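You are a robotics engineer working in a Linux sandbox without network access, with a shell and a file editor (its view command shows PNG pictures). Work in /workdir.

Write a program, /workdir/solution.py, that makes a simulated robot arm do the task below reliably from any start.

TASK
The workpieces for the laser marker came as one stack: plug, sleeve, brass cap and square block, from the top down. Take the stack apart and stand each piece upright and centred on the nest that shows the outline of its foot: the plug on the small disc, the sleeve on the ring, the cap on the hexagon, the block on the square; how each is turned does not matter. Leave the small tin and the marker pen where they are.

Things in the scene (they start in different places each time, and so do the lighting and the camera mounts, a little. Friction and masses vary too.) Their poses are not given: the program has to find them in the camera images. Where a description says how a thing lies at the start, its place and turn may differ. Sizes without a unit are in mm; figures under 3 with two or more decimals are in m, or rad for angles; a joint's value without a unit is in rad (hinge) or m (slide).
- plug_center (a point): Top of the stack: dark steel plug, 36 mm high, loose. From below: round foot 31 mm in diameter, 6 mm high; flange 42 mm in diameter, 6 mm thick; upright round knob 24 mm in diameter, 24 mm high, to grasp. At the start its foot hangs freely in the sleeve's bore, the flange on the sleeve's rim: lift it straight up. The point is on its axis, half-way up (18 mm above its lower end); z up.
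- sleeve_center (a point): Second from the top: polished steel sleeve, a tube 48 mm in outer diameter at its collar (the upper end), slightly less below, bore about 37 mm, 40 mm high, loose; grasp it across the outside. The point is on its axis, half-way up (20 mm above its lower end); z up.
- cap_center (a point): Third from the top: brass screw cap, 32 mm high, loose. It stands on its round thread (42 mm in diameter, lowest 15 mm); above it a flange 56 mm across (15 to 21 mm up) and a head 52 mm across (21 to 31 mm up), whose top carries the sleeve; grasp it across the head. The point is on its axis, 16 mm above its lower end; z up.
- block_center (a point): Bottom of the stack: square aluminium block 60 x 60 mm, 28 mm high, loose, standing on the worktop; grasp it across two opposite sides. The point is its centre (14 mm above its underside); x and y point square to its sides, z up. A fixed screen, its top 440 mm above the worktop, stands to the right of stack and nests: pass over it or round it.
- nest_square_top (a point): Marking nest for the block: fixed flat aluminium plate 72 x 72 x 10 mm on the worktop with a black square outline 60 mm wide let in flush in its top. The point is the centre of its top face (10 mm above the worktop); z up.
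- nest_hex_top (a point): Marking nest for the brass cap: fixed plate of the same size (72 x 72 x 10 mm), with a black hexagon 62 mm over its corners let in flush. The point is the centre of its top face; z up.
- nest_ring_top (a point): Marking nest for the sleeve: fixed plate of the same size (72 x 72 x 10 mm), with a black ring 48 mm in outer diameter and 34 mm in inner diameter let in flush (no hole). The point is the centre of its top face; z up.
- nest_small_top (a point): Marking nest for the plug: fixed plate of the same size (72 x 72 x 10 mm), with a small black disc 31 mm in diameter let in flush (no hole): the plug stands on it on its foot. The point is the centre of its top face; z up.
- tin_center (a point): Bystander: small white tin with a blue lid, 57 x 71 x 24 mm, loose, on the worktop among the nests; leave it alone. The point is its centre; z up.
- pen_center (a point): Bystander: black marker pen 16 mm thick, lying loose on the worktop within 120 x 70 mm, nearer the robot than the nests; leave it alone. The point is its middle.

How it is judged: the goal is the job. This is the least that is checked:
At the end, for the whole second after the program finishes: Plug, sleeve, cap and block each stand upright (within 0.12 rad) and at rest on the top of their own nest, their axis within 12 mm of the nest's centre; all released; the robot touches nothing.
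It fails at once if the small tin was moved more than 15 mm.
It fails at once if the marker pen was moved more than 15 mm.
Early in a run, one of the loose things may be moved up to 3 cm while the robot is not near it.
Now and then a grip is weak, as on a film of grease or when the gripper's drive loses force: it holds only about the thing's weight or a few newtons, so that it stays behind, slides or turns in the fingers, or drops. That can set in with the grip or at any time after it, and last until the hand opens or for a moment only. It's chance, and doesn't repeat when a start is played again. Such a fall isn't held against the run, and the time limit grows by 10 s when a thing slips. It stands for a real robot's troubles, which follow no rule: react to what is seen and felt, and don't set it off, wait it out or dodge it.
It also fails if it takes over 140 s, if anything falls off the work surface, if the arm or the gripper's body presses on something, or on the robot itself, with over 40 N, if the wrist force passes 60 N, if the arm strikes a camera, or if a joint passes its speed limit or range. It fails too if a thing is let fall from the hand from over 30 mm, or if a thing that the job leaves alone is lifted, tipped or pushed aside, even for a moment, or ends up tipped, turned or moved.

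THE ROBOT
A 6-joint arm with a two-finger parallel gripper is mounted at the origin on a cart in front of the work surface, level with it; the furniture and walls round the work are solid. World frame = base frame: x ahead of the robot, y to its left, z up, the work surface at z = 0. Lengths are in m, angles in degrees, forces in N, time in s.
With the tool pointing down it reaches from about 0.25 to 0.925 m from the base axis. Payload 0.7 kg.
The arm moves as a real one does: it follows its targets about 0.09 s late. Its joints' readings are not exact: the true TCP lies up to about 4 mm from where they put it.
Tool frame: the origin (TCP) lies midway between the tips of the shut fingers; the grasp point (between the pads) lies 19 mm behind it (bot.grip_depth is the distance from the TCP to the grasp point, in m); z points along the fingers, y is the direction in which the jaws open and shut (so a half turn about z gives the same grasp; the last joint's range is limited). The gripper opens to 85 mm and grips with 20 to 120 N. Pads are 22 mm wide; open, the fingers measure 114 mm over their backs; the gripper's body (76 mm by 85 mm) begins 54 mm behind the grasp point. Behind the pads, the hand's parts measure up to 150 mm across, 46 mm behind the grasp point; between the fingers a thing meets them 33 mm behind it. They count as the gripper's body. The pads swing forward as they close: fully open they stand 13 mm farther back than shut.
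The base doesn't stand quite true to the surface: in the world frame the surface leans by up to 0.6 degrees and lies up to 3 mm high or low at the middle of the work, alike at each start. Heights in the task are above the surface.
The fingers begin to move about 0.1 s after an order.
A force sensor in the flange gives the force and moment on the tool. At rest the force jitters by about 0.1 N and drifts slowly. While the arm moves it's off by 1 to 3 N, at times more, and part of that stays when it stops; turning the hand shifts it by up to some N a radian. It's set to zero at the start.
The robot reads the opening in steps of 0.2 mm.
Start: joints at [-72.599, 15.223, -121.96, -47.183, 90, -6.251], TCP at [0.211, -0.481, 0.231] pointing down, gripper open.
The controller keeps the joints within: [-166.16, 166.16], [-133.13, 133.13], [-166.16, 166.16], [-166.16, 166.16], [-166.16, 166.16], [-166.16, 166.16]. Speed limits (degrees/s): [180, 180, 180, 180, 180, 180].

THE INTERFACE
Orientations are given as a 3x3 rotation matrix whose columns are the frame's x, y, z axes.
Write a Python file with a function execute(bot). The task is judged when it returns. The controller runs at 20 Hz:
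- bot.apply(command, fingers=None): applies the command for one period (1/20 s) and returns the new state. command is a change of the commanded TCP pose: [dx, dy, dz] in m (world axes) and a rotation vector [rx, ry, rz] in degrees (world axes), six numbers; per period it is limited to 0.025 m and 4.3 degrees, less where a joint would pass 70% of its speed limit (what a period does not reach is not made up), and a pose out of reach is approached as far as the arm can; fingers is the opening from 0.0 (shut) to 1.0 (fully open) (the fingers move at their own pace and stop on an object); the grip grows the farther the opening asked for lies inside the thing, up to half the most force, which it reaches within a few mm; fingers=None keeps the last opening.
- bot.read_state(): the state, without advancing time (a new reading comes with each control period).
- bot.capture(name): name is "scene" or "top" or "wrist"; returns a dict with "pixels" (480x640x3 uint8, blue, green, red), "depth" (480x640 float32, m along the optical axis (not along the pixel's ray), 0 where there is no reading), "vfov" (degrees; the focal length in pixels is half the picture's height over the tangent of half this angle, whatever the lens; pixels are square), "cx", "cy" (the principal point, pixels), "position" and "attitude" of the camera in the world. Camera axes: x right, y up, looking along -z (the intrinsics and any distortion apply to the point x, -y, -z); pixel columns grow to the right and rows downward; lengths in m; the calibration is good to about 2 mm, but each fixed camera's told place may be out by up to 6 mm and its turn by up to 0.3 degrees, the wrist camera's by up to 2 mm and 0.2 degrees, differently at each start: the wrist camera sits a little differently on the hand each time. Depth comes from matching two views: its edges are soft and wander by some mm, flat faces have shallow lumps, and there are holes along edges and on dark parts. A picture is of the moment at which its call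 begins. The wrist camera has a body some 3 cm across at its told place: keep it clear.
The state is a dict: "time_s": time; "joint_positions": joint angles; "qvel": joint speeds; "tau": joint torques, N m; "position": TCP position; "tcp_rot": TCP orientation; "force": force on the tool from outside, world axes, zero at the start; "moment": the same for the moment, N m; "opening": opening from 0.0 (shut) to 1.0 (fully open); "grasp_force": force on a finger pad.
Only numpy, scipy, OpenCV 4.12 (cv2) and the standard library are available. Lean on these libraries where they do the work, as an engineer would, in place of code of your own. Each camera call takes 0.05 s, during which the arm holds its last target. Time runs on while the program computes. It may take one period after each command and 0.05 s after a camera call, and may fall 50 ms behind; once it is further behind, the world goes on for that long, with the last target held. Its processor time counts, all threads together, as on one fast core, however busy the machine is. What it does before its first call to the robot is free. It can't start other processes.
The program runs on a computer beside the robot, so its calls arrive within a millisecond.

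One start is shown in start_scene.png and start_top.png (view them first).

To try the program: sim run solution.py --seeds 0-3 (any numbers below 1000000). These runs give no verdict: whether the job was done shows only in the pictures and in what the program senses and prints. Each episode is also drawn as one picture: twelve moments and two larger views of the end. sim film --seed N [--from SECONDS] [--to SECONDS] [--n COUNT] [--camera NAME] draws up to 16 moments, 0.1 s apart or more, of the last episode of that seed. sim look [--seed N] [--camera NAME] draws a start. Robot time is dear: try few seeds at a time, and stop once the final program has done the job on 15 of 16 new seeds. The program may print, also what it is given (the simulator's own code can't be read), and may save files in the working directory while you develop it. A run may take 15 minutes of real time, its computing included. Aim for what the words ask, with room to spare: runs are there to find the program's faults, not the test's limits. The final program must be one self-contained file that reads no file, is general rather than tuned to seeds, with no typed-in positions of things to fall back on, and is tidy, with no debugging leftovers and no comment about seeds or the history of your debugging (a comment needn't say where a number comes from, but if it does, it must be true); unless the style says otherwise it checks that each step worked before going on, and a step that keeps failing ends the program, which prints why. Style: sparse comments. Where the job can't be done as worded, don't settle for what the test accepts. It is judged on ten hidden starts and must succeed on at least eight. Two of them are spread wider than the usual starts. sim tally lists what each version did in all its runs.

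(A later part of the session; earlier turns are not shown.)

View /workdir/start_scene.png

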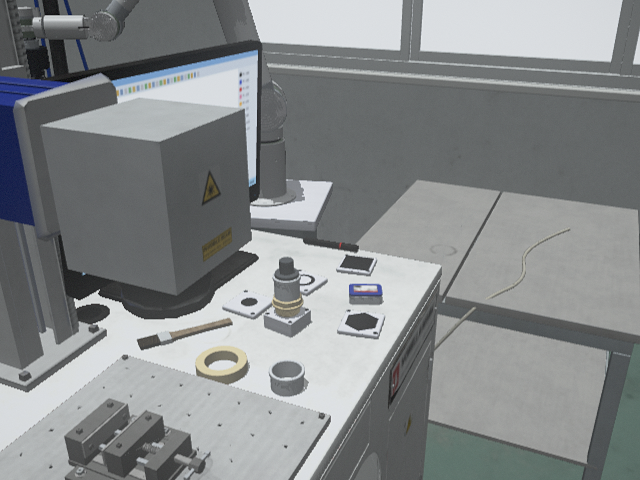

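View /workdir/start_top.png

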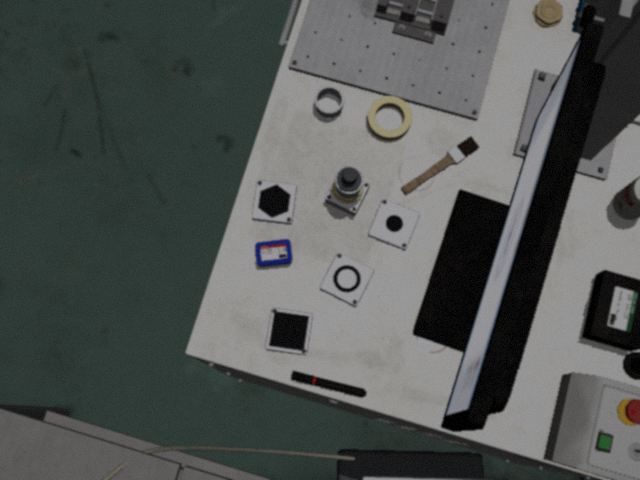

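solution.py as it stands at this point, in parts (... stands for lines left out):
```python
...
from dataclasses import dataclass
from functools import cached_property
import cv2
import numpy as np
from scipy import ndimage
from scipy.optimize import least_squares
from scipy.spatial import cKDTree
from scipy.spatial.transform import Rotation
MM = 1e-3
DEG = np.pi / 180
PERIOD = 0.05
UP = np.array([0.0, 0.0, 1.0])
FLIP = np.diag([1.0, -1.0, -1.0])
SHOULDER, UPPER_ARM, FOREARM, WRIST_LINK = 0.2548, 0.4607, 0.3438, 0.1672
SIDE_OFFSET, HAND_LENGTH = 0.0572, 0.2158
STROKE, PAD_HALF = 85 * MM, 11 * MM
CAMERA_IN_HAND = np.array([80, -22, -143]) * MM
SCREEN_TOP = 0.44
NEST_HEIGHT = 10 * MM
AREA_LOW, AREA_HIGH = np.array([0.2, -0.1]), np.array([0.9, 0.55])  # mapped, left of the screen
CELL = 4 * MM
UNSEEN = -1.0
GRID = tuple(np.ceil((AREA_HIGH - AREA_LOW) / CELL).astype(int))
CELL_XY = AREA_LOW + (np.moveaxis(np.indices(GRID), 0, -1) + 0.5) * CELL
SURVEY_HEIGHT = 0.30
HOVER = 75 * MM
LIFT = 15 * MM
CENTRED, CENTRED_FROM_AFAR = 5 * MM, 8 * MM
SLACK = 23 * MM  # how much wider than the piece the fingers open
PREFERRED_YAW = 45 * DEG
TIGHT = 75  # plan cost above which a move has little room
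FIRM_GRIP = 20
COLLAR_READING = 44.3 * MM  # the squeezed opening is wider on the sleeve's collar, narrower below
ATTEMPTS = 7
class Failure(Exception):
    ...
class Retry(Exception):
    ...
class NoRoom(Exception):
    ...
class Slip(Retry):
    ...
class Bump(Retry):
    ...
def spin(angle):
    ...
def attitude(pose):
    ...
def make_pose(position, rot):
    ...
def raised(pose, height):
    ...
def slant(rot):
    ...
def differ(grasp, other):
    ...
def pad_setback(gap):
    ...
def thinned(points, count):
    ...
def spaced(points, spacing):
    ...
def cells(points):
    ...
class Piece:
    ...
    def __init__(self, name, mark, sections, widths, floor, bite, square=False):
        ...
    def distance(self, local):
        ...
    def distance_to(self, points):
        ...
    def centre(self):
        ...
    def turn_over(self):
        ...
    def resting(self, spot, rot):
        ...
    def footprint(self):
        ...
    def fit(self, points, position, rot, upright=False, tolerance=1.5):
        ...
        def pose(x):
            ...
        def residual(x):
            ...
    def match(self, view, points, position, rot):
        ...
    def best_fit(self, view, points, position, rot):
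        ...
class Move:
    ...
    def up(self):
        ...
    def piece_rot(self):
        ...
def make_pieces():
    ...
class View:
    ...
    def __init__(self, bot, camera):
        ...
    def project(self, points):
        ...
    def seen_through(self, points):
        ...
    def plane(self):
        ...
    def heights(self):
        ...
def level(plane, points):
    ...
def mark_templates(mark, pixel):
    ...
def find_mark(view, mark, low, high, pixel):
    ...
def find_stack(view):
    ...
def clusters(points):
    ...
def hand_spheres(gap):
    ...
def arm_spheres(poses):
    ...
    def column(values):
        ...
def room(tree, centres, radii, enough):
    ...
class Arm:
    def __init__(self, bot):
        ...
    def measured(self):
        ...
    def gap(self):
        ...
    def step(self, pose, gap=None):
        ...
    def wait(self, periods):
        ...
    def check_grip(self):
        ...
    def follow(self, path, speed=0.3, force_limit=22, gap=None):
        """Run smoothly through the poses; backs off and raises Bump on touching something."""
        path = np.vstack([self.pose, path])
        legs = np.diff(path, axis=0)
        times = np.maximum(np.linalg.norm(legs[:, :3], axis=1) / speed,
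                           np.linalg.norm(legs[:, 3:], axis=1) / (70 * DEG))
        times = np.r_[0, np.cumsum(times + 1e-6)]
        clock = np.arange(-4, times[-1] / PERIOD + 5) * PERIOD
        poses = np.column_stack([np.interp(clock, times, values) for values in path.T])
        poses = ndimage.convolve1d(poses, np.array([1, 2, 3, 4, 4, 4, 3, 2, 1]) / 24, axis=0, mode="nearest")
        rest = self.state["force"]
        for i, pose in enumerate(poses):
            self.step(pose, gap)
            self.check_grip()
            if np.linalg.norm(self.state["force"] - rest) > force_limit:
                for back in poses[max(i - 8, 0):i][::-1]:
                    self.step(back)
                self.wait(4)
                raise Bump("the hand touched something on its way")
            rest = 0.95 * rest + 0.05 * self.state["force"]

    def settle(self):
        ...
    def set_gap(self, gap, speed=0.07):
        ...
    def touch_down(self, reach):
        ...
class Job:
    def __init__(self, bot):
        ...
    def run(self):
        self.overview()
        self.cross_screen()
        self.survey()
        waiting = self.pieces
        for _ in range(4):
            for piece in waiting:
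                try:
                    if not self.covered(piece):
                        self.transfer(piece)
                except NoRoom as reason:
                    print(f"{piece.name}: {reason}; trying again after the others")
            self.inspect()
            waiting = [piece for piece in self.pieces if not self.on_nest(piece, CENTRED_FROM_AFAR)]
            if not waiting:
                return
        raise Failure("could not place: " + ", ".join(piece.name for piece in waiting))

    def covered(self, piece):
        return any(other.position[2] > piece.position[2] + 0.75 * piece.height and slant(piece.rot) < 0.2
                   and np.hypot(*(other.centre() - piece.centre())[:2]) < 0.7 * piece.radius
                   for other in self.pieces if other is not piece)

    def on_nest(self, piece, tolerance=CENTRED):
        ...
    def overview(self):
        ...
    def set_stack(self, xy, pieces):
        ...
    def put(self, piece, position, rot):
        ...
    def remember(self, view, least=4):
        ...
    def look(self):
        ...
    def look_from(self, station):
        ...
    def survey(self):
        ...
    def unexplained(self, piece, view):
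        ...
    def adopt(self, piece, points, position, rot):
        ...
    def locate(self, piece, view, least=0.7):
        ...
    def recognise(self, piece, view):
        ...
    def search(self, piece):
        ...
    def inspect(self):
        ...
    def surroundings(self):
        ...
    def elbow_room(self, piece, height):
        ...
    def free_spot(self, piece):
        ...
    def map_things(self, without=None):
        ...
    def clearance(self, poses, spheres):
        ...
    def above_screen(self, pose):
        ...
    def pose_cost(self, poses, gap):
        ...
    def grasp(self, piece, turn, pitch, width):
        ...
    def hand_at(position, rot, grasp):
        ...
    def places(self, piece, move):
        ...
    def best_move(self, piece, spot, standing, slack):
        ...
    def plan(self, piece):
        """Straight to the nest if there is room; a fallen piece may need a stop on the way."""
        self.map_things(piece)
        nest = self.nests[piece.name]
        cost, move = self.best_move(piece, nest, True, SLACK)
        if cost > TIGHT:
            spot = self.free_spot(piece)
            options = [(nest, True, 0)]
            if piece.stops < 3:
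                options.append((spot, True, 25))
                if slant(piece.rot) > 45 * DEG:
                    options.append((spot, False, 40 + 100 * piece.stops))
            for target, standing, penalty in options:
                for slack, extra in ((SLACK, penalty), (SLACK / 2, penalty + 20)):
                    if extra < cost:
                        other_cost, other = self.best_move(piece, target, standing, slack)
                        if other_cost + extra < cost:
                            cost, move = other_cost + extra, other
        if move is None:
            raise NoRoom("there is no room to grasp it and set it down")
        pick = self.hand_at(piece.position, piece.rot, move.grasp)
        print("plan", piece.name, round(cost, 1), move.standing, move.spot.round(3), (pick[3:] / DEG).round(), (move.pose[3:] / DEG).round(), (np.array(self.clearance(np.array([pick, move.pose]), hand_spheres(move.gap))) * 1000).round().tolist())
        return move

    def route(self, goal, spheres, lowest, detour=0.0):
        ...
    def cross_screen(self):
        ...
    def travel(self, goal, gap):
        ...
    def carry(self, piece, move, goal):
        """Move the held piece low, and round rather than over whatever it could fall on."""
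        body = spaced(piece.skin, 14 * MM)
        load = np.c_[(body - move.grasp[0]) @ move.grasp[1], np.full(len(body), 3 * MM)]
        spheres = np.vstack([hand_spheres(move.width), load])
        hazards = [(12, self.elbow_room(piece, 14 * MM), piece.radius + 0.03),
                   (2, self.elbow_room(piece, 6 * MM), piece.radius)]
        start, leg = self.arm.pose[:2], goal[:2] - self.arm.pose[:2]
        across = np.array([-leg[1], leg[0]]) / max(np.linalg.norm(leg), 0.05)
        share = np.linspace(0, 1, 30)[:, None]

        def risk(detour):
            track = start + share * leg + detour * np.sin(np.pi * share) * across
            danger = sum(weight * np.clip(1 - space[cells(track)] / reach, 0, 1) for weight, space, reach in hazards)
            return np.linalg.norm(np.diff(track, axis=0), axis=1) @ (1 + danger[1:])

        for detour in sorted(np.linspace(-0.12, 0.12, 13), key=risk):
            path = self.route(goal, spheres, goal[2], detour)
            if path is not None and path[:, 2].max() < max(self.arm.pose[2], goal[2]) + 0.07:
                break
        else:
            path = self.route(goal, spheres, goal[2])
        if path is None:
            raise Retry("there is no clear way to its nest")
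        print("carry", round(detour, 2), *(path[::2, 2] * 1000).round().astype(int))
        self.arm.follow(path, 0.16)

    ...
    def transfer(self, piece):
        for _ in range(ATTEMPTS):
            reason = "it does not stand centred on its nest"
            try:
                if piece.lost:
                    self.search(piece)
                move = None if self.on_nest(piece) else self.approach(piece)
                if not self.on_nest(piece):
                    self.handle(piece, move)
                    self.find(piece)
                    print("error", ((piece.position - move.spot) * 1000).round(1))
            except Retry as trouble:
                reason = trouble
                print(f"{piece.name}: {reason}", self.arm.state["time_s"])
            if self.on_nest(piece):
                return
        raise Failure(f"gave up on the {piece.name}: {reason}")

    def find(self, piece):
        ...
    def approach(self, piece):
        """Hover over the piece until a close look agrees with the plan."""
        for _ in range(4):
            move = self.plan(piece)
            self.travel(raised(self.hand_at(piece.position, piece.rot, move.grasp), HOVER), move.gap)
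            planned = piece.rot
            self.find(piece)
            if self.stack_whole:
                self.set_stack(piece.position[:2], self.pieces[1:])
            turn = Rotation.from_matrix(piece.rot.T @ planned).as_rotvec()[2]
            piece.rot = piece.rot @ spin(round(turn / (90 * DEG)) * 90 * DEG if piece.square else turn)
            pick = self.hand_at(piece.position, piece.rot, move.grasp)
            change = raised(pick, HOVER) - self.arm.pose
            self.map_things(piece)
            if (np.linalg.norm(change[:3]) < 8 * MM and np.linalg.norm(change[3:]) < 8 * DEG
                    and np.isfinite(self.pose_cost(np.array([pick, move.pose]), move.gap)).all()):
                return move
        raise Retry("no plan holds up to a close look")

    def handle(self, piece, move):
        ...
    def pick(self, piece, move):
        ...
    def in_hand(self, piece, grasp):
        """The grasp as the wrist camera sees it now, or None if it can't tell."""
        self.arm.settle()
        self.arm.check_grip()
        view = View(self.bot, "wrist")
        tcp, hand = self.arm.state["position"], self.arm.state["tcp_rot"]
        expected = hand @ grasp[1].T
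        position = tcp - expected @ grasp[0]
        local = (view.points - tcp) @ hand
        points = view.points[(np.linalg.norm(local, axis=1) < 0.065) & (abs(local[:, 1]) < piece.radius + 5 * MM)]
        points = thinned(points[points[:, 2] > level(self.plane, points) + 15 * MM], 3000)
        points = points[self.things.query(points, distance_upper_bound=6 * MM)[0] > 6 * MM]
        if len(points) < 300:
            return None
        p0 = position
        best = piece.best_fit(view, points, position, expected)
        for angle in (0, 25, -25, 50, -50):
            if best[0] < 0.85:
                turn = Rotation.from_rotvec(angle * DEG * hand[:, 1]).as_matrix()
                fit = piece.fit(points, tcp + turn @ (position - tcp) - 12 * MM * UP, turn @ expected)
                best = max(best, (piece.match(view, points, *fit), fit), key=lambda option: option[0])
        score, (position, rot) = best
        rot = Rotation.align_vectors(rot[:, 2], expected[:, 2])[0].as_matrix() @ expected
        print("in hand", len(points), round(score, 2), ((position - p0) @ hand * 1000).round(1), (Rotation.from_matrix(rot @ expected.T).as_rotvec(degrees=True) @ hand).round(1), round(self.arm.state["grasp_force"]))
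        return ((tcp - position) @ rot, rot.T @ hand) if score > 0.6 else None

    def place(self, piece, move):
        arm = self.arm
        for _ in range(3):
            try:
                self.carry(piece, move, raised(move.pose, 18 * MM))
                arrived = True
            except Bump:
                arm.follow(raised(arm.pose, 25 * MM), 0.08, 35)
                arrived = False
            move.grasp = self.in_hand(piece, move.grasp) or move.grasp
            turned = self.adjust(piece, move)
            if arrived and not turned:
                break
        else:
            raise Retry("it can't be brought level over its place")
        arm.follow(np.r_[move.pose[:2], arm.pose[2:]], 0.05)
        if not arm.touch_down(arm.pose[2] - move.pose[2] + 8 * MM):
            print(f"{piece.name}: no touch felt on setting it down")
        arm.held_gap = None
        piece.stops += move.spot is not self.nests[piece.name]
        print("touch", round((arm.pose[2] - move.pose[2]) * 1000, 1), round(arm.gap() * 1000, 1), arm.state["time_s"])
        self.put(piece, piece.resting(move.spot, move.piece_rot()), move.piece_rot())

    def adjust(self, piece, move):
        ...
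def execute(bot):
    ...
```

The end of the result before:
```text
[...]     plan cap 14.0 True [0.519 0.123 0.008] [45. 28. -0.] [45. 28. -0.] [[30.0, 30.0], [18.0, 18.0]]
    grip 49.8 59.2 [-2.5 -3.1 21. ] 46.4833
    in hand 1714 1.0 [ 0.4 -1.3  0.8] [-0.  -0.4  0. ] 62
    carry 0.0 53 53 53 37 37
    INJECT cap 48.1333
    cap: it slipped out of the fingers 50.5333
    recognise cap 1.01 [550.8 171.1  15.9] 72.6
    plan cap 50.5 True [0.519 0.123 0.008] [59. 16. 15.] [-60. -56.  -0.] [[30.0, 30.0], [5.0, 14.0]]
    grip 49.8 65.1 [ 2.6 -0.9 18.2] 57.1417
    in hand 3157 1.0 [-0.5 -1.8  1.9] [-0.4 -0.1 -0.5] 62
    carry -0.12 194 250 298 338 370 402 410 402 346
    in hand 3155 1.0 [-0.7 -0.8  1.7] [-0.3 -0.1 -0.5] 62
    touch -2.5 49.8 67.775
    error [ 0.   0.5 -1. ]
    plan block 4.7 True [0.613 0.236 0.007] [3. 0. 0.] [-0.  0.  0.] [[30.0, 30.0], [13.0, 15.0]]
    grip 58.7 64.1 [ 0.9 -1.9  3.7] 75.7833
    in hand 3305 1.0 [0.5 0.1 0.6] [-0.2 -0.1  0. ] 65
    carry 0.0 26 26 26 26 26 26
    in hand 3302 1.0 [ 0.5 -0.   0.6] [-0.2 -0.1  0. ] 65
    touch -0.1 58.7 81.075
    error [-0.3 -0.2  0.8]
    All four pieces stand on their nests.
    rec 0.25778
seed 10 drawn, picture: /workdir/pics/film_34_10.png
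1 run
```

```bash
cd /workdir; python3 - <<'E'
s=open('solution.py').read()
def rep(a,b,n=1):
    global s
    assert s.count(a)==n,(a,s.count(a))
    s=s.replace(a,b)
def between(a,b,new):
    global s
    i=s.index(a);j=s.index(b,i);s=s[:i]+new+s[j:]
rep("""        times = np.maximum(np.linalg.norm(legs[:, :3], axis=1) / speed,
                           np.linalg.norm(legs[:, 3:], axis=1) / (70 * DEG))
""","""        turn_rate = 70 * DEG * np.cos(path[1:, 4])  # the wrist joints move faster at a lean
        times = np.maximum(np.linalg.norm(legs[:, :3], axis=1) / speed,
                           np.linalg.norm(legs[:, 3:], axis=1) / np.maximum(turn_rate, 30 * DEG))
""")
between("        for detour in sorted(np.linspace","        print(\"carry\"","""        paths = []
        for detour in sorted(np.linspace(-0.16, 0.16, 17), key=risk):
            path = self.route(goal, spheres, goal[2], detour)
            if path is not None:
                paths.append(path)
                if path[:, 2].max() < max(self.arm.pose[2], goal[2]) + 0.07:
                    break
        if not paths:
            raise Retry("there is no clear way to its place")
        path = min(paths, key=lambda path: path[:, 2].max())
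""")
open('solution.py','w').write(s)
E
cat > inv.py <<'E'

_tr=Job.transfer
def _t(self,piece):
    if piece.name=='sleeve' and not hasattr(self,'_x'):
        self._x=1;piece.turn_over();_tr(self,piece);print('NOW INVERTED',self.arm.state['time_s']);piece.ends_known=False;piece.stops=0
    _tr(self,piece)
Job.transfer=_t
E
cat solution.py inv.py rec.py > dev.py; sim run dev.py --seeds 12 | cut -c1-170
```

```text
seed 12: ran (136.77 s, 5.77 s of it while the program computed)
  peaks (forces smoothed over 0.04 s; joint_speed as a share of its limit): {'wrist_N': 11.37, 'joint_speed': 0.55}
  printed:
    locate block 826 0.97 [490.9 231.2  -1.8] 0.5
    locate block 717 0.97 [491.  231.   -1.2] 0.8
    top error [ 6.   3.  -2.7] [2, 2, 2, 2] [[-3.0, -3.0, 1.0], [0.0, 1.0, -1.0], [0.0, -1.0, 1.0], [1.0, 2.0, -2.0]]
    plan plug 10.0 True [0.677 0.178 0.009] [60. 14. -0.] [75. 14. -0.] [[30.0, 27.0], [16.0, 20.0]]
    locate plug 3646 1.0 [492.1 231.8  91.7] 1.2
    grip 21.4 58.6 [ 1.2 -0.6  3.8] 10.7
    in hand 2592 1.0 [-0.2 -0.1  0.4] [-0.6 -1.   0.2] 59
    carry 0.0 133 133 133 97 45 45 45 45
    in hand 5191 1.0 [-0.3 -0.2  0.4] [-0.1 -1.3  0. ] 59
    touch 0.1 21.4 16.6
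    locate plug 3792 1.0 [677.6 177.3  10.2] 0.7
    error [ 0.7 -0.   1.2]
    plan sleeve 146.5 False [ 0.598  0.234 -0.001] [-15. -34.  -0.] [75. 56.  0.] [[30.0, 30.0], [20.0, 15.0]]
    locate sleeve 1838 1.0 [489.6 232.8  97.5] 179.7
    grip 45.1 60.7 [-0.4 -0.3  2.9] 25.8333
    in hand 1697 1.0 [ 1.3  0.3 -0.3] [ 0.1 -0.   0.1] 61
    carry 0.0 102 94 94 86 86 50 30 30
    in hand 4863 1.0 [ 1.4  0.3 -0.3] [-0.   0.3 -0. ] 61
    touch 1.5 45.1 32.2333
    locate sleeve 5715 1.0 [595.4 253.5  23.1] 95.4
    error [-2.6 19.5 24.5]
    plan sleeve 162.1 False [ 0.598  0.234 -0.001] [76.  2.  0.] [-75.   7.  -0.] [[30.0, 27.0], [12.0, 16.0]]
    locate sleeve 7086 0.97 [592.9 254.6  24.4] 99.7
    grip 45.1 60.8 [ 1.3 -0.3  4.8] 39.5
    in hand 3093 1.0 [-2.6 -0.2  0. ] [ 0.  -1.5  0. ] 61
    carry 0.0 22 22 22 22 22 22 22 22 22 22 22 22
    in hand 3091 1.0 [-2.7 -0.3  0.1] [-0.  -1.6 -0.3] 61
    touch 2.4 45.1 46.05
    locate sleeve 7058 1.0 [602.4 216.3  24. ] 98.7
    error [  4.4 -17.7  25.4]
    plan sleeve 33.8 True [0.478 0.37  0.008] [-75. -50.   0.] [-60.  49.  -0.] [[30.0, 30.0], [11.0, 20.0]]
    locate sleeve 6721 1.0 [602.9 214.5  23.2] 100.9
    grip 42.5 60.2 [-1.6 -0.   3.6] 52.9833
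    in hand 3747 1.0 [-0.8 -0.1 -0.7] [ 0.2 -1.5 -0.2] 61
    carry -0.02 51 51 51 51 51 59 59 59
    in hand 3748 1.0 [-0.4  0.2 -0.6] [-0.1 -1.3  0.1] 61
    touch 0.8 42.5 59.3583
    locate sleeve 11546 1.0 [479.  370.2   8.1] 1.4
    error [0.7 0.7 0.4]
    NOW INVERTED 61.4583
    plan sleeve 2.6 True [0.478 0.37  0.008] [45.  0.  0.] [45.  0.  0.] [[30.0, 30.0], [20.0, 20.0]]
    locate sleeve 3752 1.0 [477.4 368.6   7.3] 0.4
    grip 43.0 60.7 [-0.4 -1.7  5.8] 67.15
    sleeve: its collar is at the other end 69.0
    plan sleeve 139.8 False [ 0.598  0.234 -0.001] [ 75. -41.  -0.] [75. 49.  0.] [[30.0, 30.0], [20.0, 16.0]]
    locate sleeve 1179 1.0 [478.7 368.8  46.9] 179.2
    grip 42.5 60.5 [1.8 0.8 4.1] 73.9333
    in hand 3594 1.0 [ 1.9  0.3 -0.2] [ 0.1 -0.1  0.1] 60
    carry 0.02 52 52 52 44 44 36 28 28
    in hand 3346 1.0 [ 1.9  0.3 -0.2] [-0.1  0.  -0.1] 61
    touch 1.4 42.5 79.5833
    locate sleeve 5765 1.0 [583.1 261.4  19.1] 83.4
    error [-14.9  27.4  20.5]
    plan sleeve 165.4 False [ 0.598  0.234 -0.001] [72. 14.  0.] [-75.   7.  -0.] [[30.0, 27.0], [12.0, 16.0]]
    locate sleeve 6906 1.0 [586.7 260.5  17.9] 82.0
    grip 43.5 60.0 [-0.2 -0.9  6.1] 87.6917
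    in hand 3160 1.0 [-0.2 -0.1 -0.9] [0.  0.4 0.3] 61
    carry 0.02 22 22 22 22 22 22 22 22 22 22 22
    in hand 3170 1.0 [-0.2 -0.1 -1. ] [0.  0.7 0.1] 61
    touch 0.2 43.5 94.2917
    locate sleeve 6905 0.99 [603.9 213.5  23.5] 83.1
    error [  5.9 -20.5  24.8]
    plan sleeve 27.2 True [0.478 0.37  0.008] [-79. -48.  -0.] [-75.  35.   0.] [[30.0, 30.0], [14.0, 20.0]]
    locate sleeve 6989 1.0 [603.7 213.3  16.5] 82.7
    grip 44.9 61.0 [-1.9  0.1  2.5] 101.1833
    in hand 3086 1.0 [ 1.   0.  -0.1] [ 0.1 -0.3 -0.1] 61
    carry -0.02 46 46 46 46 46 54 54 54
    in hand 3056 1.0 [ 0.9  0.2 -0.3] [-0.3 -0.5  0.2] 61
    touch 1.2 44.9 106.9333
    locate sleeve 9159 1.0 [478.7 370.4   8.8] 0.3
    error [0.7 0.3 0.9]
    plan cap 3.0 True [0.604 0.332 0.008] [45.  0.  0.] [45.  0.  0.] [[30.0, 30.0], [20.0, 17.0]]
    locate cap 7851 1.0 [490.6 232.6  27.7] 0.4
    grip 50.0 60.5 [-0.5 -1.6 10.1] 114.3833
    in hand 2437 1.0 [ 0.6 -0.  -0.5] [-0.2 -0.1  0. ] 63
    carry 0.0 55 55 55 47 31 31 31
    in hand 3399 1.0 [ 0.6  0.4 -0.4] [-0.2 -0.1 -0. ] 63
    touch 2.0 50.0 119.6833
    locate cap 7875 1.0 [603.2 332.    9.1] 0.4
    error [-0.8  0.1  1.1]
    plan block 1.0 True [0.392 0.282 0.009] [55.  0.  0.] [45.  0.  0.] [[30.0, 30.0], [20.0, 16.0]]
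    locate block 13620 1.0 [ 4.909e+02  2.317e+02 -4.000e-01] 0.3
    grip 58.7 64.1 [ 0.8 -0.6  5.4] 126.0667
    in hand 3039 1.0 [ 0.6 -0.  -0.8] [ 0.  -0.3 -0. ] 65
    carry 0.0 27 27 27 27 27 27
    in hand 3025 1.0 [ 0.6  0.  -0.9] [-0.1 -0.3 -0. ] 65
    touch 1.4 58.7 131.1167
    locate block 13845 1.0 [390.2 282.3   9.1] 0.3
    error [-1.2  0.9  0.5]
    locate plug 1303 0.99 [677.4 177.4   8.5] 0.9
    locate sleeve 409 0.98 [478.5 368.3   5.7] 1.4
    locate cap 2648 0.99 [603.  331.2   7.8] 0.7
    locate block 3155 1.0 [391.4 280.7   8.2] 0.9
    All four pieces stand on their nests.
    rec 0.25376
seed 12 drawn, picture: /workdir/pics/film_35_12.png
1 run
```

```bash
cd /workdir; cp solution.py v2_debug.py; python3 - <<'E'
import re
s=open('solution.py').read()
L=[l for l in s.split('\n') if not re.match(r'\s*print\("(locate|recognise|top error|plan|carry|error|grip|in hand|touch)"',l)]
s='\n'.join(L)
def rep(a,b,n=1):
    global s
    assert s.count(a)==n,(a,s.count(a))
    s=s.replace(a,b)
rep("        p0 = position\n","")
rep("        pick = self.hand_at(piece.position, piece.rot, move.grasp)\n        return move","        return move")
rep("44.3 * MM","44.2 * MM")
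rep("""print(f"{piece.name}: {reason}", self.arm.state["time_s"])""","self.report(piece, reason)")
rep("""print(f"{piece.name}: {reason}; trying again after the others")""","""self.report(piece, f"{reason}; trying again after the others")""")
rep("""print(f"{piece.name}: no touch felt on setting it down")""","""self.report(piece, "no touch felt on setting it down")""")
rep("""            if self.on_nest(piece):
                return
        raise Failure(f"gave""","""            if self.on_nest(piece):
                error = np.hypot(*(piece.position - self.nests[piece.name])[:2])
                self.report(piece, f"stands {error / MM:.1f} mm from its nest's centre")
                return
        raise Failure(f"gave""")
rep("    def covered(self","""    def report(self, piece, message):
        print(f"{self.arm.state['time_s']:5.1f} s  {piece.name}: {message}")

    def covered(self""")
open('solution.py','w').write(s)
E
cat solution.py; awk 'length>115{print FILENAME":"NR": "length}' solution.py; python3 -m pyflakes solution.py
```

```text
"""Take the stack apart and stand each piece on its own nest.

A hand pose is (x, y, z, yaw, pitch, roll) in m and rad; zero angles point the hand
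straight down. Near the screen the hand leans about its jaw axis to keep the arm clear.
"""
from dataclasses import dataclass
from functools import cached_property

import cv2
import numpy as np
from scipy import ndimage
from scipy.optimize import least_squares
from scipy.spatial import cKDTree
from scipy.spatial.transform import Rotation

MM = 1e-3
DEG = np.pi / 180
PERIOD = 0.05
UP = np.array([0.0, 0.0, 1.0])
FLIP = np.diag([1.0, -1.0, -1.0])

SHOULDER, UPPER_ARM, FOREARM, WRIST_LINK = 0.2548, 0.4607, 0.3438, 0.1672
SIDE_OFFSET, HAND_LENGTH = 0.0572, 0.2158
STROKE, PAD_HALF = 85 * MM, 11 * MM
CAMERA_IN_HAND = np.array([80, -22, -143]) * MM

SCREEN_TOP = 0.44
NEST_HEIGHT = 10 * MM
AREA_LOW, AREA_HIGH = np.array([0.2, -0.1]), np.array([0.9, 0.55])  # mapped, left of the screen
CELL = 4 * MM
UNSEEN = -1.0
GRID = tuple(np.ceil((AREA_HIGH - AREA_LOW) / CELL).astype(int))
CELL_XY = AREA_LOW + (np.moveaxis(np.indices(GRID), 0, -1) + 0.5) * CELL

SURVEY_HEIGHT = 0.30
HOVER = 75 * MM
LIFT = 15 * MM
CENTRED, CENTRED_FROM_AFAR = 5 * MM, 8 * MM
SLACK = 23 * MM  # how much wider than the piece the fingers open
PREFERRED_YAW = 45 * DEG
TIGHT = 75  # plan cost above which a move has little room
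FIRM_GRIP = 20
COLLAR_READING = 44.2 * MM  # the squeezed opening is wider on the sleeve's collar, narrower below
ATTEMPTS = 7


class Failure(Exception):
    """The job can't go on."""


class Retry(Exception):
    """A step went wrong in a way that another attempt may mend."""


class NoRoom(Exception):
    """The piece can't be moved while other things stand where they do."""


class Slip(Retry):
    """The piece left the fingers."""


class Bump(Retry):
    """The hand or its load touched something."""


def spin(angle):
    return Rotation.from_rotvec(angle * UP).as_matrix()


def attitude(pose):
    return Rotation.from_euler("ZYX", pose[..., 3:]).as_matrix() @ FLIP


def make_pose(position, rot):
    yaw, pitch, roll = Rotation.from_matrix(rot @ FLIP).as_euler("ZYX")
    yaw = (yaw + 160 * DEG) % (2 * np.pi) - 160 * DEG  # wrap where joint 6 can't go
    return np.r_[position, yaw, pitch, roll]


def raised(pose, height):
    return pose + np.r_[0, 0, height, 0, 0, 0]


def slant(rot):
    return np.arccos(np.clip(rot[2, 2], -1, 1))


def differ(grasp, other):
    return (np.linalg.norm(grasp[0] - other[0]) > 7 * MM
            or Rotation.from_matrix(grasp[1] @ other[1].T).magnitude() > 12 * DEG)


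def pad_setback(gap):
    return 13 * MM * (gap / STROKE) ** 2


def thinned(points, count):
    return points[::max(1, len(points) // count)]


def spaced(points, spacing):
    return points[np.unique((points / spacing).round(), axis=0, return_index=True)[1]]


def cells(points):
    index = ((points[:, :2] - AREA_LOW) / CELL).astype(int)
    return tuple(np.clip(index, 0, np.array(GRID) - 1).T)


# ---------------------------------------------------------------- pieces

class Piece:
    """A union of (inner radius, outer radius, bottom, top) sections, origin under its foot.

    The pads meet its axis `bite` behind their tips and stay `floor` from the far end. They close
    on the first of `widths` when the hand comes from the top, on the second from the foot.
    """

    def __init__(self, name, mark, sections, widths, floor, bite, square=False):
        self.name, self.mark, self.square = name, mark, square
        self.sections = np.array(sections) * MM
        self.widths, self.floor, self.bite = np.array(widths) * MM, floor * MM, bite * MM
        self.height = self.sections[:, 3].max()
        self.radius = self.sections[:, 1].max() * (np.sqrt(2) if square else 1)
        lattice = np.mgrid[-30:31:2, -30:31:2, 0:41:2].reshape(3, -1).T * MM
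        depth = -self.distance(lattice)
        self.core = spaced(lattice[(depth > 1.9 * MM) & (depth < 4 * MM)], 5 * MM)
        self.skin = lattice[(depth > -0.1 * MM) & (depth < 1.9 * MM)]
        self.shell = spaced(self.skin, 3 * MM)
        self.position, self.rot = np.zeros(3), np.eye(3)
        self.lost, self.stops = False, 0
        self.ends_known = True

    def distance(self, local):
        x, y, z = local.T
        rho = np.maximum(abs(x), abs(y)) if self.square else np.hypot(x, y)
        inner, outer, bottom, top = self.sections.T[:, :, None]
        radial = np.maximum(rho - outer, np.where(inner > 0, inner - rho, -1))
        axial = np.maximum(bottom - z, z - top)
        outside = np.hypot(np.maximum(radial, 0), np.maximum(axial, 0))
        return (outside + np.minimum(np.maximum(radial, axial), 0)).min(0)

    def distance_to(self, points):
        return self.distance((points - self.position) @ self.rot)

    def centre(self):
        return self.position + self.rot[:, 2] * self.height / 2

    def turn_over(self):
        self.position, self.rot = self.position + self.height * self.rot[:, 2], self.rot @ FLIP

    def resting(self, spot, rot):
        """Its position when it rests centred on a spot in the given attitude."""
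        return spot - np.r_[rot[:2, 2] * self.height / 2, (self.skin @ rot[2]).min()]

    def footprint(self):
        return np.linalg.norm(CELL_XY - self.centre()[:2], axis=-1) < self.radius + 10 * MM

    def fit(self, points, position, rot, upright=False, tolerance=1.5):
        """Pose near the given one that lays the surface on the points."""
        middle = self.height / 2 * UP
        start = position + rot @ middle
        free = np.array([not upright, not upright, self.square])
        points = thinned(points, 400)

        def pose(x):
            turned = rot @ cv2.Rodrigues(x[3:] * free / 25)[0]
            return start + x[:3] * MM - turned @ middle, turned

        def residual(x):
            p, r = pose(x)
            return np.r_[self.distance((points - p) @ r) / MM, 0.03 * x]

        return pose(least_squares(residual, np.zeros(6), loss="cauchy", f_scale=tolerance,
                                  x_scale=3.0, ftol=1e-3, max_nfev=30).x)

    def match(self, view, points, position, rot):
        """Share of the points on the surface, less twice the share of the body seen through."""
        on_surface = abs(self.distance((points - position) @ rot)) < 2.5 * MM
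        return on_surface.mean() - 2 * view.seen_through(self.core @ rot.T + position)

    def best_fit(self, view, points, position, rot):
        """Match and pose of the best fit from a few starts round the given pose."""
        best = (-np.inf, None)
        for shift, turn in [(0, 0)] + [(6 * MM, turn * DEG) for turn in range(30, 360, 51)]:
            turned = rot @ spin(turn)
            fit = self.fit(points, position + shift * turned[:, 0], turned)
            best = max(best, (self.match(view, points, *fit), fit), key=lambda option: option[0])
            if best[0] > 0.97:
                break
        return best


@dataclass
class Move:
    """A grasp (hand position and attitude in the piece's frame) and where the piece is set down."""
    grasp: tuple
    spot: np.ndarray
    standing: bool
    width: float
    gap: float
    pose: np.ndarray = None

    def up(self):
        """The direction in the piece's frame that is to point up."""
        radial = -self.grasp[1][:, 2] * (1, 1, 0)
        return UP if self.standing else radial / np.linalg.norm(radial)

    def piece_rot(self):
        return attitude(self.pose) @ self.grasp[1].T


def make_pieces():
    return [
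        Piece("plug", "disc", [(0, 15.5, 0, 12), (0, 21, 6, 12), (0, 12, 0, 36)], (24, 42), 16, 10),
        Piece("sleeve", "ring", [(18.5, 23, 0, 40), (18.5, 24, 34, 40)], (48, 46), 17, 15),
        Piece("cap", "hexagon", [(0, 21, 0, 31), (0, 27.5, 15, 21), (0, 25.5, 15, 31)], (52, 52), 10, 9),
        Piece("block", "square", [(0, 30, 0, 28)], (60, 60), 7, 12, square=True),
    ]


# ---------------------------------------------------------------- seeing

class View:
    """One picture, with its points in the world frame."""

    def __init__(self, bot, camera):
        state = bot.read_state()
        shot = bot.capture(camera)
        self.grey = cv2.cvtColor(shot["pixels"], cv2.COLOR_BGR2GRAY)
        self.depth = cv2.medianBlur(shot["depth"], 3 if camera == "wrist" else 5)
        self.origin, self.rot = np.asarray(shot["position"]), np.asarray(shot["attitude"])
        self.focal = self.depth.shape[0] / 2 / np.tan(shot["vfov"] * DEG / 2)
        self.cx, self.cy = shot["cx"], shot["cy"]
        self.nearest = cv2.erode(self.depth, np.ones((3, 3)))
        step = cv2.morphologyEx(self.depth, cv2.MORPH_GRADIENT, np.ones((3, 3)))
        row, col = np.nonzero((self.depth > 0) & (step < 0.025 * self.depth))
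        rays = np.c_[(col - self.cx) / self.focal, (self.cy - row) / self.focal, -np.ones(len(row))]
        self.cloud = (rays * self.depth[row, col, None]) @ self.rot.T + self.origin
        x, y, z = ((self.cloud - state["position"]) @ state["tcp_rot"]).T
        gap = state["opening"] * STROKE
        hand = ((abs(x) < 0.045) & (abs(y) < 0.09) & (z < -0.045)
                | (abs(x) < 0.018) & (abs(abs(y) - gap / 2 - 0.009) < 0.012) & (z < 0.004))
        inside = ((self.cloud[:, :2] > AREA_LOW) & (self.cloud[:, :2] < AREA_HIGH)).all(1)
        self.points = self.cloud[inside & ~hand]

    def project(self, points):
        x, y, z = np.moveaxis((points - self.origin) @ self.rot, -1, 0)
        return self.cx - self.focal * x / z, self.cy + self.focal * y / z, -z

    def seen_through(self, points):
        col, row, depth = self.project(points)
        seen = ndimage.map_coordinates(self.nearest, [row, col], order=0)
        return np.mean(seen > depth + 4 * MM)

    @cached_property
    def plane(self):
        """Plane z = a x + b y + c of the worktop as this picture has it."""
        points = thinned(self.points[abs(self.points[:, 2]) < 15 * MM], 3000)
        if len(points) < 200:
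            raise Retry("the worktop is not in view")
        design = np.c_[points[:, :2], np.ones(len(points))]
        start = [0, 0, np.percentile(points[:, 2], 35)]
        return least_squares(lambda x: design @ x - points[:, 2], start, jac=lambda x: design,
                             loss="cauchy", f_scale=1.5 * MM).x

    @cached_property
    def heights(self):
        return self.points[:, 2] - level(self.plane, self.points)


def level(plane, points):
    return points[..., :2] @ plane[:2] + plane[2]


def mark_templates(mark, pixel):
    """Pictures of a nest's top face, in each distinct turn."""
    half = round(35 * MM / pixel)
    x, y = np.mgrid[-half:half + 1, -half:half + 1] * pixel / MM
    rho, angle = np.hypot(x, y), np.arctan2(y, x)
    if mark == "disc":
        outlines = [rho - 15.5]
    elif mark == "ring":
        outlines = [abs(rho - 20.5) - 3.5]
    else:
        sector, apothem = (90 * DEG, 30) if mark == "square" else (60 * DEG, 26.85)
        outlines = [rho * np.cos((angle - turn) % sector - sector / 2) - apothem
                    for turn in np.arange(0, sector - 1e-6, 7.5 * DEG)]
    return [np.clip(0.5 + outline / 2.5, 0, 1).astype(np.float32) for outline in outlines]


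def find_mark(view, mark, low, high, pixel):
    """Correlation and centre of the best match for a nest's mark within a rectangle."""
    xy = np.moveaxis(np.mgrid[low[0]:high[0]:pixel, low[1]:high[1]:pixel], 0, -1)
    grid = np.dstack([xy, level(view.plane, xy) + NEST_HEIGHT])
    col, row, _ = view.project(grid)
    image = cv2.remap(view.grey.astype(np.float32), col.astype(np.float32),
                      row.astype(np.float32), cv2.INTER_LINEAR)
    image = np.minimum(image, 0.6 * np.percentile(image, 90))  # flattens shadows
    templates = mark_templates(mark, pixel)
    score = np.max([cv2.matchTemplate(image, t, cv2.TM_CCOEFF_NORMED) for t in templates], 0)
    half = len(templates[0]) // 2
    for _ in range(8):
        best = np.unravel_index(score.argmax(), score.shape)
        centre = grid[best[0] + half, best[1] + half]
        near = view.points[np.linalg.norm(view.points[:, :2] - centre[:2], axis=1) < 33 * MM]
        if len(near) > 50 and abs(np.percentile(near[:, 2], [25, 75]) - centre[2]).max() < 7 * MM:
            return score[best], centre
        cv2.circle(score, (int(best[1]), int(best[0])), half, -1, -1)
    return -1, None


def find_stack(view):
    """Place of the only narrow thing as tall as the stack, or None."""
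    points, height = view.points[view.heights > 0.085], view.heights[view.heights > 0.085]
    for member in clusters(points):
        top = np.percentile(height[member], 97)
        if 0.115 < top < 0.145 and np.ptp(points[member, :2], axis=0).max() < 0.08:
            return np.median(points[member & (height > top - 8 * MM), :2], axis=0)
    return None


def clusters(points):
    """Masks of the groups of points that touch when seen from above, largest first."""
    taken = np.zeros(GRID, bool)
    taken[cells(points)] = True
    labels = ndimage.label(ndimage.binary_dilation(taken))[0][cells(points)]
    sizes = np.bincount(labels)
    return [labels == label for label in np.argsort(-sizes) if sizes[label] > 100]


# ---------------------------------------------------------------- robot shape

def hand_spheres(gap):
    """(x, y, z, radius) in the tool frame."""
    side, back = gap / 2 / MM, pad_setback(gap) / MM
    spheres = [(0, 0, -z, 43) for z in (116, 145, 175)] + [(*CAMERA_IN_HAND / MM, 22)]
    for sign in (-1, 1):
        spheres += [(x, sign * (side + 7), -back - z, 7) for x in (-5, 5) for z in (7, 17, 27, 37)]
        spheres += [(0, sign * (0.7 * side + 28), -z, 19) for z in (68, 86, 106)]
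        spheres += [(0, sign * side / 2, -72, 20)]
        spheres += [(x, sign * 22, -92, 21) for x in (-19, 19)]
    return np.array(spheres) * MM


def arm_spheres(poses):
    """Centres and radii of the spheres along the links, and whether each pose is in reach."""
    def column(values):
        return values[:, None]

    rot = attitude(poses)
    tool_x, tool_z = rot[:, :, 0], rot[:, :, 2]
    wrist = poses[:, :3] - HAND_LENGTH * tool_z
    base = (np.arctan2(wrist[:, 1], wrist[:, 0])
            - np.arcsin(np.minimum(SIDE_OFFSET / np.hypot(wrist[:, 0], wrist[:, 1]), 1)))
    out = np.c_[np.cos(base), np.sin(base), 0 * base]
    left = np.cross(UP, out)
    link = np.cross(tool_z, left)
    link /= column(np.linalg.norm(link, axis=1))
    joint4 = wrist - WRIST_LINK * link - SIDE_OFFSET * left
    ahead, above = (joint4 * out).sum(1), joint4[:, 2] - SHOULDER
    span = np.hypot(ahead, above)
    cosine = (UPPER_ARM ** 2 + span ** 2 - FOREARM ** 2) / (2 * UPPER_ARM * span)
    lean = np.arctan2(ahead, above) - np.arccos(np.clip(cosine, -1, 1))
    elbow = SHOULDER * UP + UPPER_ARM * (column(np.sin(lean)) * out + column(np.cos(lean)) * UP)
    joint6 = np.arctan2((np.cross(link, tool_x) * tool_z).sum(1), (link * tool_x).sum(1))
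    joint4_angle = np.arccos(np.clip(((joint4 - elbow) * link).sum(1) / FOREARM, -1, 1))
< truncated lines 369-757 >
        lowest = world[2] - PAD_HALF * abs(axes[2, 0]) - level(self.plane, world)
        shallower = np.clip((4 * MM - lowest) / max(-axes[2, 2], 0.5), 0, piece.bite - 3 * MM)
        return tip + (pad_setback(width) - shallower) * rot[:, 2], rot

    @staticmethod
    def hand_at(position, rot, grasp):
        return make_pose(position + rot @ grasp[0], rot @ grasp[1])

    def places(self, piece, move):
        """Hand poses that set the held piece down, and their costs."""
        rest = Rotation.align_vectors(UP, move.up())[0].as_matrix()
        rest = spin(-make_pose(np.zeros(3), rest @ move.grasp[1])[3]) @ rest
        rots = [spin(turn * DEG) @ rest for turn in range(0, 360, 15)]
        poses = np.array([self.hand_at(piece.resting(move.spot, rot), rot, move.grasp) for rot in rots])
        costs = self.pose_cost(poses, move.gap)
        if not move.standing:  # room for the next grasp, leaning over its top end
            tops = np.array(rots)[:, :, 2]
            nexts = np.tile(np.r_[move.spot + 0.015 * UP, 0, 50 * DEG, 0], (len(rots), 1))
            nexts[:, 3] = np.arctan2(tops[:, 1], tops[:, 0])
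            costs += np.minimum(self.pose_cost(nexts, piece.widths[0] + 15 * MM), 2 * TIGHT) / 2
        return poses, costs

    def best_move(self, piece, spot, standing, slack):
        """Cost and move to a spot that leave most room with the least lean."""
        least, best = np.inf, None
        if any(other.distance_to(spot + np.outer((0.01, 0.03), UP)).min() < piece.radius
               for other in self.pieces if other is not piece):
            return least, best
        turns = np.arange(0, 360, 90 if piece.square else 15) * DEG
        for lean in sorted(np.arange(-63, 64, 7), key=abs):
            if abs(lean) / 4 > least:
                break
            pitches = [lean] if standing else [90 + lean, -90 - lean]
            for pitch in pitches:
                width = piece.widths[int(abs(pitch) > 90)]
                gap = width + slack
                grasps = [self.grasp(piece, turn, pitch * DEG, width) for turn in turns]
                grasps = [g for g in grasps if (piece.rot @ g[1])[2, 2] < -np.cos(55 * DEG)]
                if not grasps:
                    continue
                picks = np.array([self.hand_at(piece.position, piece.rot, g) for g in grasps])
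                costs = self.pose_cost(picks, gap) + abs(picks[:, 3] - self.arm.pose[3]) / (40 * DEG)
                if costs.min() >= least:
                    continue
                places, place_costs = self.places(piece, Move(grasps[costs.argmin()], spot, standing, width, gap))
                total = costs[:, None] + place_costs + abs(picks[:, None, 3] - places[:, 3]) / (20 * DEG)
                i, j = np.unravel_index(total.argmin(), total.shape)
                if total[i, j] < least:
                    least, best = total[i, j], Move(grasps[i], spot, standing, width, gap, places[j])
        return least, best

    def plan(self, piece):
        """Straight to the nest if there is room; a fallen piece may need a stop on the way."""
        self.map_things(piece)
        nest = self.nests[piece.name]
        cost, move = self.best_move(piece, nest, True, SLACK)
        if cost > TIGHT:
            spot = self.free_spot(piece)
            options = [(nest, True, 0)]
            if piece.stops < 3:
                options.append((spot, True, 25))
                if slant(piece.rot) > 45 * DEG:
                    options.append((spot, False, 40 + 100 * piece.stops))
            for target, standing, penalty in options:
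                for slack, extra in ((SLACK, penalty), (SLACK / 2, penalty + 20)):
                    if extra < cost:
                        other_cost, other = self.best_move(piece, target, standing, slack)
                        if other_cost + extra < cost:
                            cost, move = other_cost + extra, other
        if move is None:
            raise NoRoom("there is no room to grasp it and set it down")
        return move

    def route(self, goal, spheres, lowest, detour=0.0):
        """Path to the goal, bowed sideways by `detour`, as low as there is room for but above `lowest`."""
        start = self.arm.pose
        leg = goal - start
        count = int(max(np.linalg.norm(leg[:2]) / 0.015, abs(leg[3:]).max() / (8 * DEG))) + 3
        share = np.linspace(0, 1, count)
        path = start + share[:, None] * leg
        across = np.array([-leg[1], leg[0]]) / max(np.linalg.norm(leg[:2]), 0.05)
        path[:, :2] += detour * np.sin(np.pi * share)[:, None] * across
        ends = self.clearance(np.array([start, goal]), spheres)
        need_tall = np.clip(np.interp(share, (0, 1), ends[0]) - 5 * MM, 5 * MM, 18 * MM)
        path[:, 2] = lowest
        blocked = np.ones(count, bool)
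        for _ in range(60):
            tall, low = self.clearance(path[blocked], spheres)
            blocked[blocked] = (tall < need_tall[blocked]) | (low < 14 * MM)
            if not blocked.any():
                break
            path[blocked, 2] += 8 * MM
        else:
            return None
        path[0, 2], path[-1, 2] = max(path[0, 2], start[2]), max(path[-1, 2], goal[2])
        height = ndimage.maximum_filter1d(path[:, 2], 3)
        steps = np.arange(count)
        path[:, 2] = (height - 28 * MM * abs(steps[:, None] - steps)).max(1)
        return np.vstack([path, goal])

    # Moving

    def cross_screen(self):
        start, goal = self.arm.pose, self.above_screen(self.stations[0])
        height = SCREEN_TOP + 0.07
        radius = np.linspace(np.hypot(*start[:2]), min(np.hypot(*goal[:2]), 0.56), 20)
        angle = np.linspace(np.arctan2(start[1], start[0]), np.arctan2(goal[1], goal[0]), 20)
        yaw = np.linspace(start[3], goal[3], 20)
        arc = np.c_[radius * np.cos(angle), radius * np.sin(angle), np.full(20, height), yaw, np.zeros((20, 2))]
        self.arm.follow(np.vstack([arc, goal]), 0.35, gap=STROKE)

    def travel(self, goal, gap):
        """Move the empty hand."""
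        if np.allclose(goal, self.arm.pose):
            return
        self.map_things()
        path = self.route(goal, hand_spheres(STROKE), max(goal[2], self.arm.pose[2], 0.12))
        if path is None:
            raise Retry("there is no clear way for the arm")
        self.arm.follow(path, gap=gap)

    def carry(self, piece, move, goal):
        """Move the held piece low, and round rather than over whatever it could fall on."""
        body = spaced(piece.skin, 14 * MM)
        load = np.c_[(body - move.grasp[0]) @ move.grasp[1], np.full(len(body), 3 * MM)]
        spheres = np.vstack([hand_spheres(move.width), load])
        hazards = [(12, self.elbow_room(piece, 14 * MM), piece.radius + 0.03),
                   (2, self.elbow_room(piece, 6 * MM), piece.radius)]
        start, leg = self.arm.pose[:2], goal[:2] - self.arm.pose[:2]
        across = np.array([-leg[1], leg[0]]) / max(np.linalg.norm(leg), 0.05)
        share = np.linspace(0, 1, 30)[:, None]

        def risk(detour):
            track = start + share * leg + detour * np.sin(np.pi * share) * across
            danger = sum(weight * np.clip(1 - space[cells(track)] / reach, 0, 1) for weight, space, reach in hazards)
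            return np.linalg.norm(np.diff(track, axis=0), axis=1) @ (1 + danger[1:])

        paths = []
        for detour in sorted(np.linspace(-0.16, 0.16, 17), key=risk):
            path = self.route(goal, spheres, goal[2], detour)
            if path is not None:
                paths.append(path)
                if path[:, 2].max() < max(self.arm.pose[2], goal[2]) + 0.07:
                    break
        if not paths:
            raise Retry("there is no clear way to its place")
        path = min(paths, key=lambda path: path[:, 2].max())
        self.arm.follow(path, 0.16)

    # Handling

    def transfer(self, piece):
        for _ in range(ATTEMPTS):
            reason = "it does not stand centred on its nest"
            try:
                if piece.lost:
                    self.search(piece)
                move = None if self.on_nest(piece) else self.approach(piece)
                if not self.on_nest(piece):
                    self.handle(piece, move)
                    self.find(piece)
            except Retry as trouble:
                reason = trouble
                self.report(piece, reason)
            if self.on_nest(piece):
                error = np.hypot(*(piece.position - self.nests[piece.name])[:2])
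                self.report(piece, f"stands {error / MM:.1f} mm from its nest's centre")
                return
        raise Failure(f"gave up on the {piece.name}: {reason}")

    def find(self, piece):
        """Update the piece's pose from here if it is in view, or else look round for it."""
        view = self.look()
        if not (self.locate(piece, view) or self.recognise(piece, view)):
            self.search(piece)

    def approach(self, piece):
        """Hover over the piece until a close look agrees with the plan."""
        for _ in range(4):
            move = self.plan(piece)
            self.travel(raised(self.hand_at(piece.position, piece.rot, move.grasp), HOVER), move.gap)
            planned = piece.rot
            self.find(piece)
            if self.stack_whole:
                self.set_stack(piece.position[:2], self.pieces[1:])
            turn = Rotation.from_matrix(piece.rot.T @ planned).as_rotvec()[2]
            piece.rot = piece.rot @ spin(round(turn / (90 * DEG)) * 90 * DEG if piece.square else turn)
            pick = self.hand_at(piece.position, piece.rot, move.grasp)
            change = raised(pick, HOVER) - self.arm.pose
            self.map_things(piece)
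            if (np.linalg.norm(change[:3]) < 8 * MM and np.linalg.norm(change[3:]) < 8 * DEG
                    and np.isfinite(self.pose_cost(np.array([pick, move.pose]), move.gap)).all()):
                return move
        raise Retry("no plan holds up to a close look")

    def handle(self, piece, move):
        """Pick the piece up and set it down, ending with the hand empty and clear of it."""
        arm = self.arm
        try:
            self.pick(piece, move)
            self.place(piece, move)
        except Retry as trouble:
            if arm.held_gap is not None or isinstance(trouble, Slip):
                piece.lost = True
                self.put(piece, np.r_[arm.pose[:2], 0], np.eye(3))
            raise
        finally:
            if arm.held_gap is not None:
                arm.held_gap = None
                arm.touch_down(arm.pose[2] - level(self.plane, arm.pose))
            arm.set_gap(move.gap)
            arm.follow(raised(arm.pose, HOVER), 0.15)

    def pick(self, piece, move):
        arm, grasp = self.arm, move.grasp
        pose = self.hand_at(piece.position, piece.rot, grasp)
        arm.follow([raised(pose, 50 * MM), raised(pose, 25 * MM)], 0.15, 12)
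        arm.follow(pose, 0.05, 10)
        self.stack_whole = False
        arm.set_gap(move.width - 14 * MM)
        if abs(arm.gap() - move.width) > 7 * MM:
            raise Retry(f"the fingers closed to {arm.gap() / MM:.0f} mm")
        if arm.state["grasp_force"] < FIRM_GRIP:
            raise Retry("the grip is weak")
        if not piece.ends_known:
            piece.ends_known = True
            if (arm.gap() > COLLAR_READING) != (move.width == piece.widths[0]):
                piece.turn_over()
                raise Retry("its collar is at the other end")
        arm.held_gap = arm.gap()
        arm.follow(raised(pose, LIFT), 0.06, 35)
        seen = self.in_hand(piece, grasp)
        if seen is None or differ(seen, grasp) or arm.state["grasp_force"] < FIRM_GRIP:
            arm.held_gap = None
            arm.touch_down(LIFT)
            raise Retry("the grip did not hold on lifting")

    def in_hand(self, piece, grasp):
        """The grasp as the wrist camera sees it now, or None if it can't tell."""
        self.arm.settle()
        self.arm.check_grip()
        view = View(self.bot, "wrist")
        tcp, hand = self.arm.state["position"], self.arm.state["tcp_rot"]
        expected = hand @ grasp[1].T
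        position = tcp - expected @ grasp[0]
        local = (view.points - tcp) @ hand
        points = view.points[(np.linalg.norm(local, axis=1) < 0.065) & (abs(local[:, 1]) < piece.radius + 5 * MM)]
        points = thinned(points[points[:, 2] > level(self.plane, points) + 15 * MM], 3000)
        points = points[self.things.query(points, distance_upper_bound=6 * MM)[0] > 6 * MM]
        if len(points) < 300:
            return None
        best = piece.best_fit(view, points, position, expected)
        for angle in (0, 25, -25, 50, -50):
            if best[0] < 0.85:
                turn = Rotation.from_rotvec(angle * DEG * hand[:, 1]).as_matrix()
                fit = piece.fit(points, tcp + turn @ (position - tcp) - 12 * MM * UP, turn @ expected)
                best = max(best, (piece.match(view, points, *fit), fit), key=lambda option: option[0])
        score, (position, rot) = best
        rot = Rotation.align_vectors(rot[:, 2], expected[:, 2])[0].as_matrix() @ expected
        return ((tcp - position) @ rot, rot.T @ hand) if score > 0.6 else None

    def place(self, piece, move):
        arm = self.arm
        for _ in range(3):
            try:
                self.carry(piece, move, raised(move.pose, 18 * MM))
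                arrived = True
            except Bump:
                arm.follow(raised(arm.pose, 25 * MM), 0.08, 35)
                arrived = False
            move.grasp = self.in_hand(piece, move.grasp) or move.grasp
            turned = self.adjust(piece, move)
            if arrived and not turned:
                break
        else:
            raise Retry("it can't be brought level over its place")
        arm.follow(np.r_[move.pose[:2], arm.pose[2:]], 0.05)
        if not arm.touch_down(arm.pose[2] - move.pose[2] + 8 * MM):
            self.report(piece, "no touch felt on setting it down")
        arm.held_gap = None
        piece.stops += move.spot is not self.nests[piece.name]
        self.put(piece, piece.resting(move.spot, move.piece_rot()), move.piece_rot())

    def adjust(self, piece, move):
        """Suit the hand's pose at the place to the grasp as it is now; says whether the hand must turn."""
        rot = move.piece_rot()
        if (rot @ move.up())[2] < np.cos(4 * DEG):
            poses, costs = self.places(piece, move)
            costs += abs(poses[:, 3] - move.pose[3]) / (10 * DEG)
            if np.isfinite(costs.min()):
                move.pose = poses[costs.argmin()]
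                return True
        move.pose = np.r_[piece.resting(move.spot, rot) + rot @ move.grasp[0], move.pose[3:]]
        return False


def execute(bot):
    try:
        Job(bot).run()
    except (Failure, Retry) as reason:
        print(f"Stopped: {reason}")
    else:
        print("All four pieces stand on their nests.")
solution.py:747: 117
solution.py:892: 117
```

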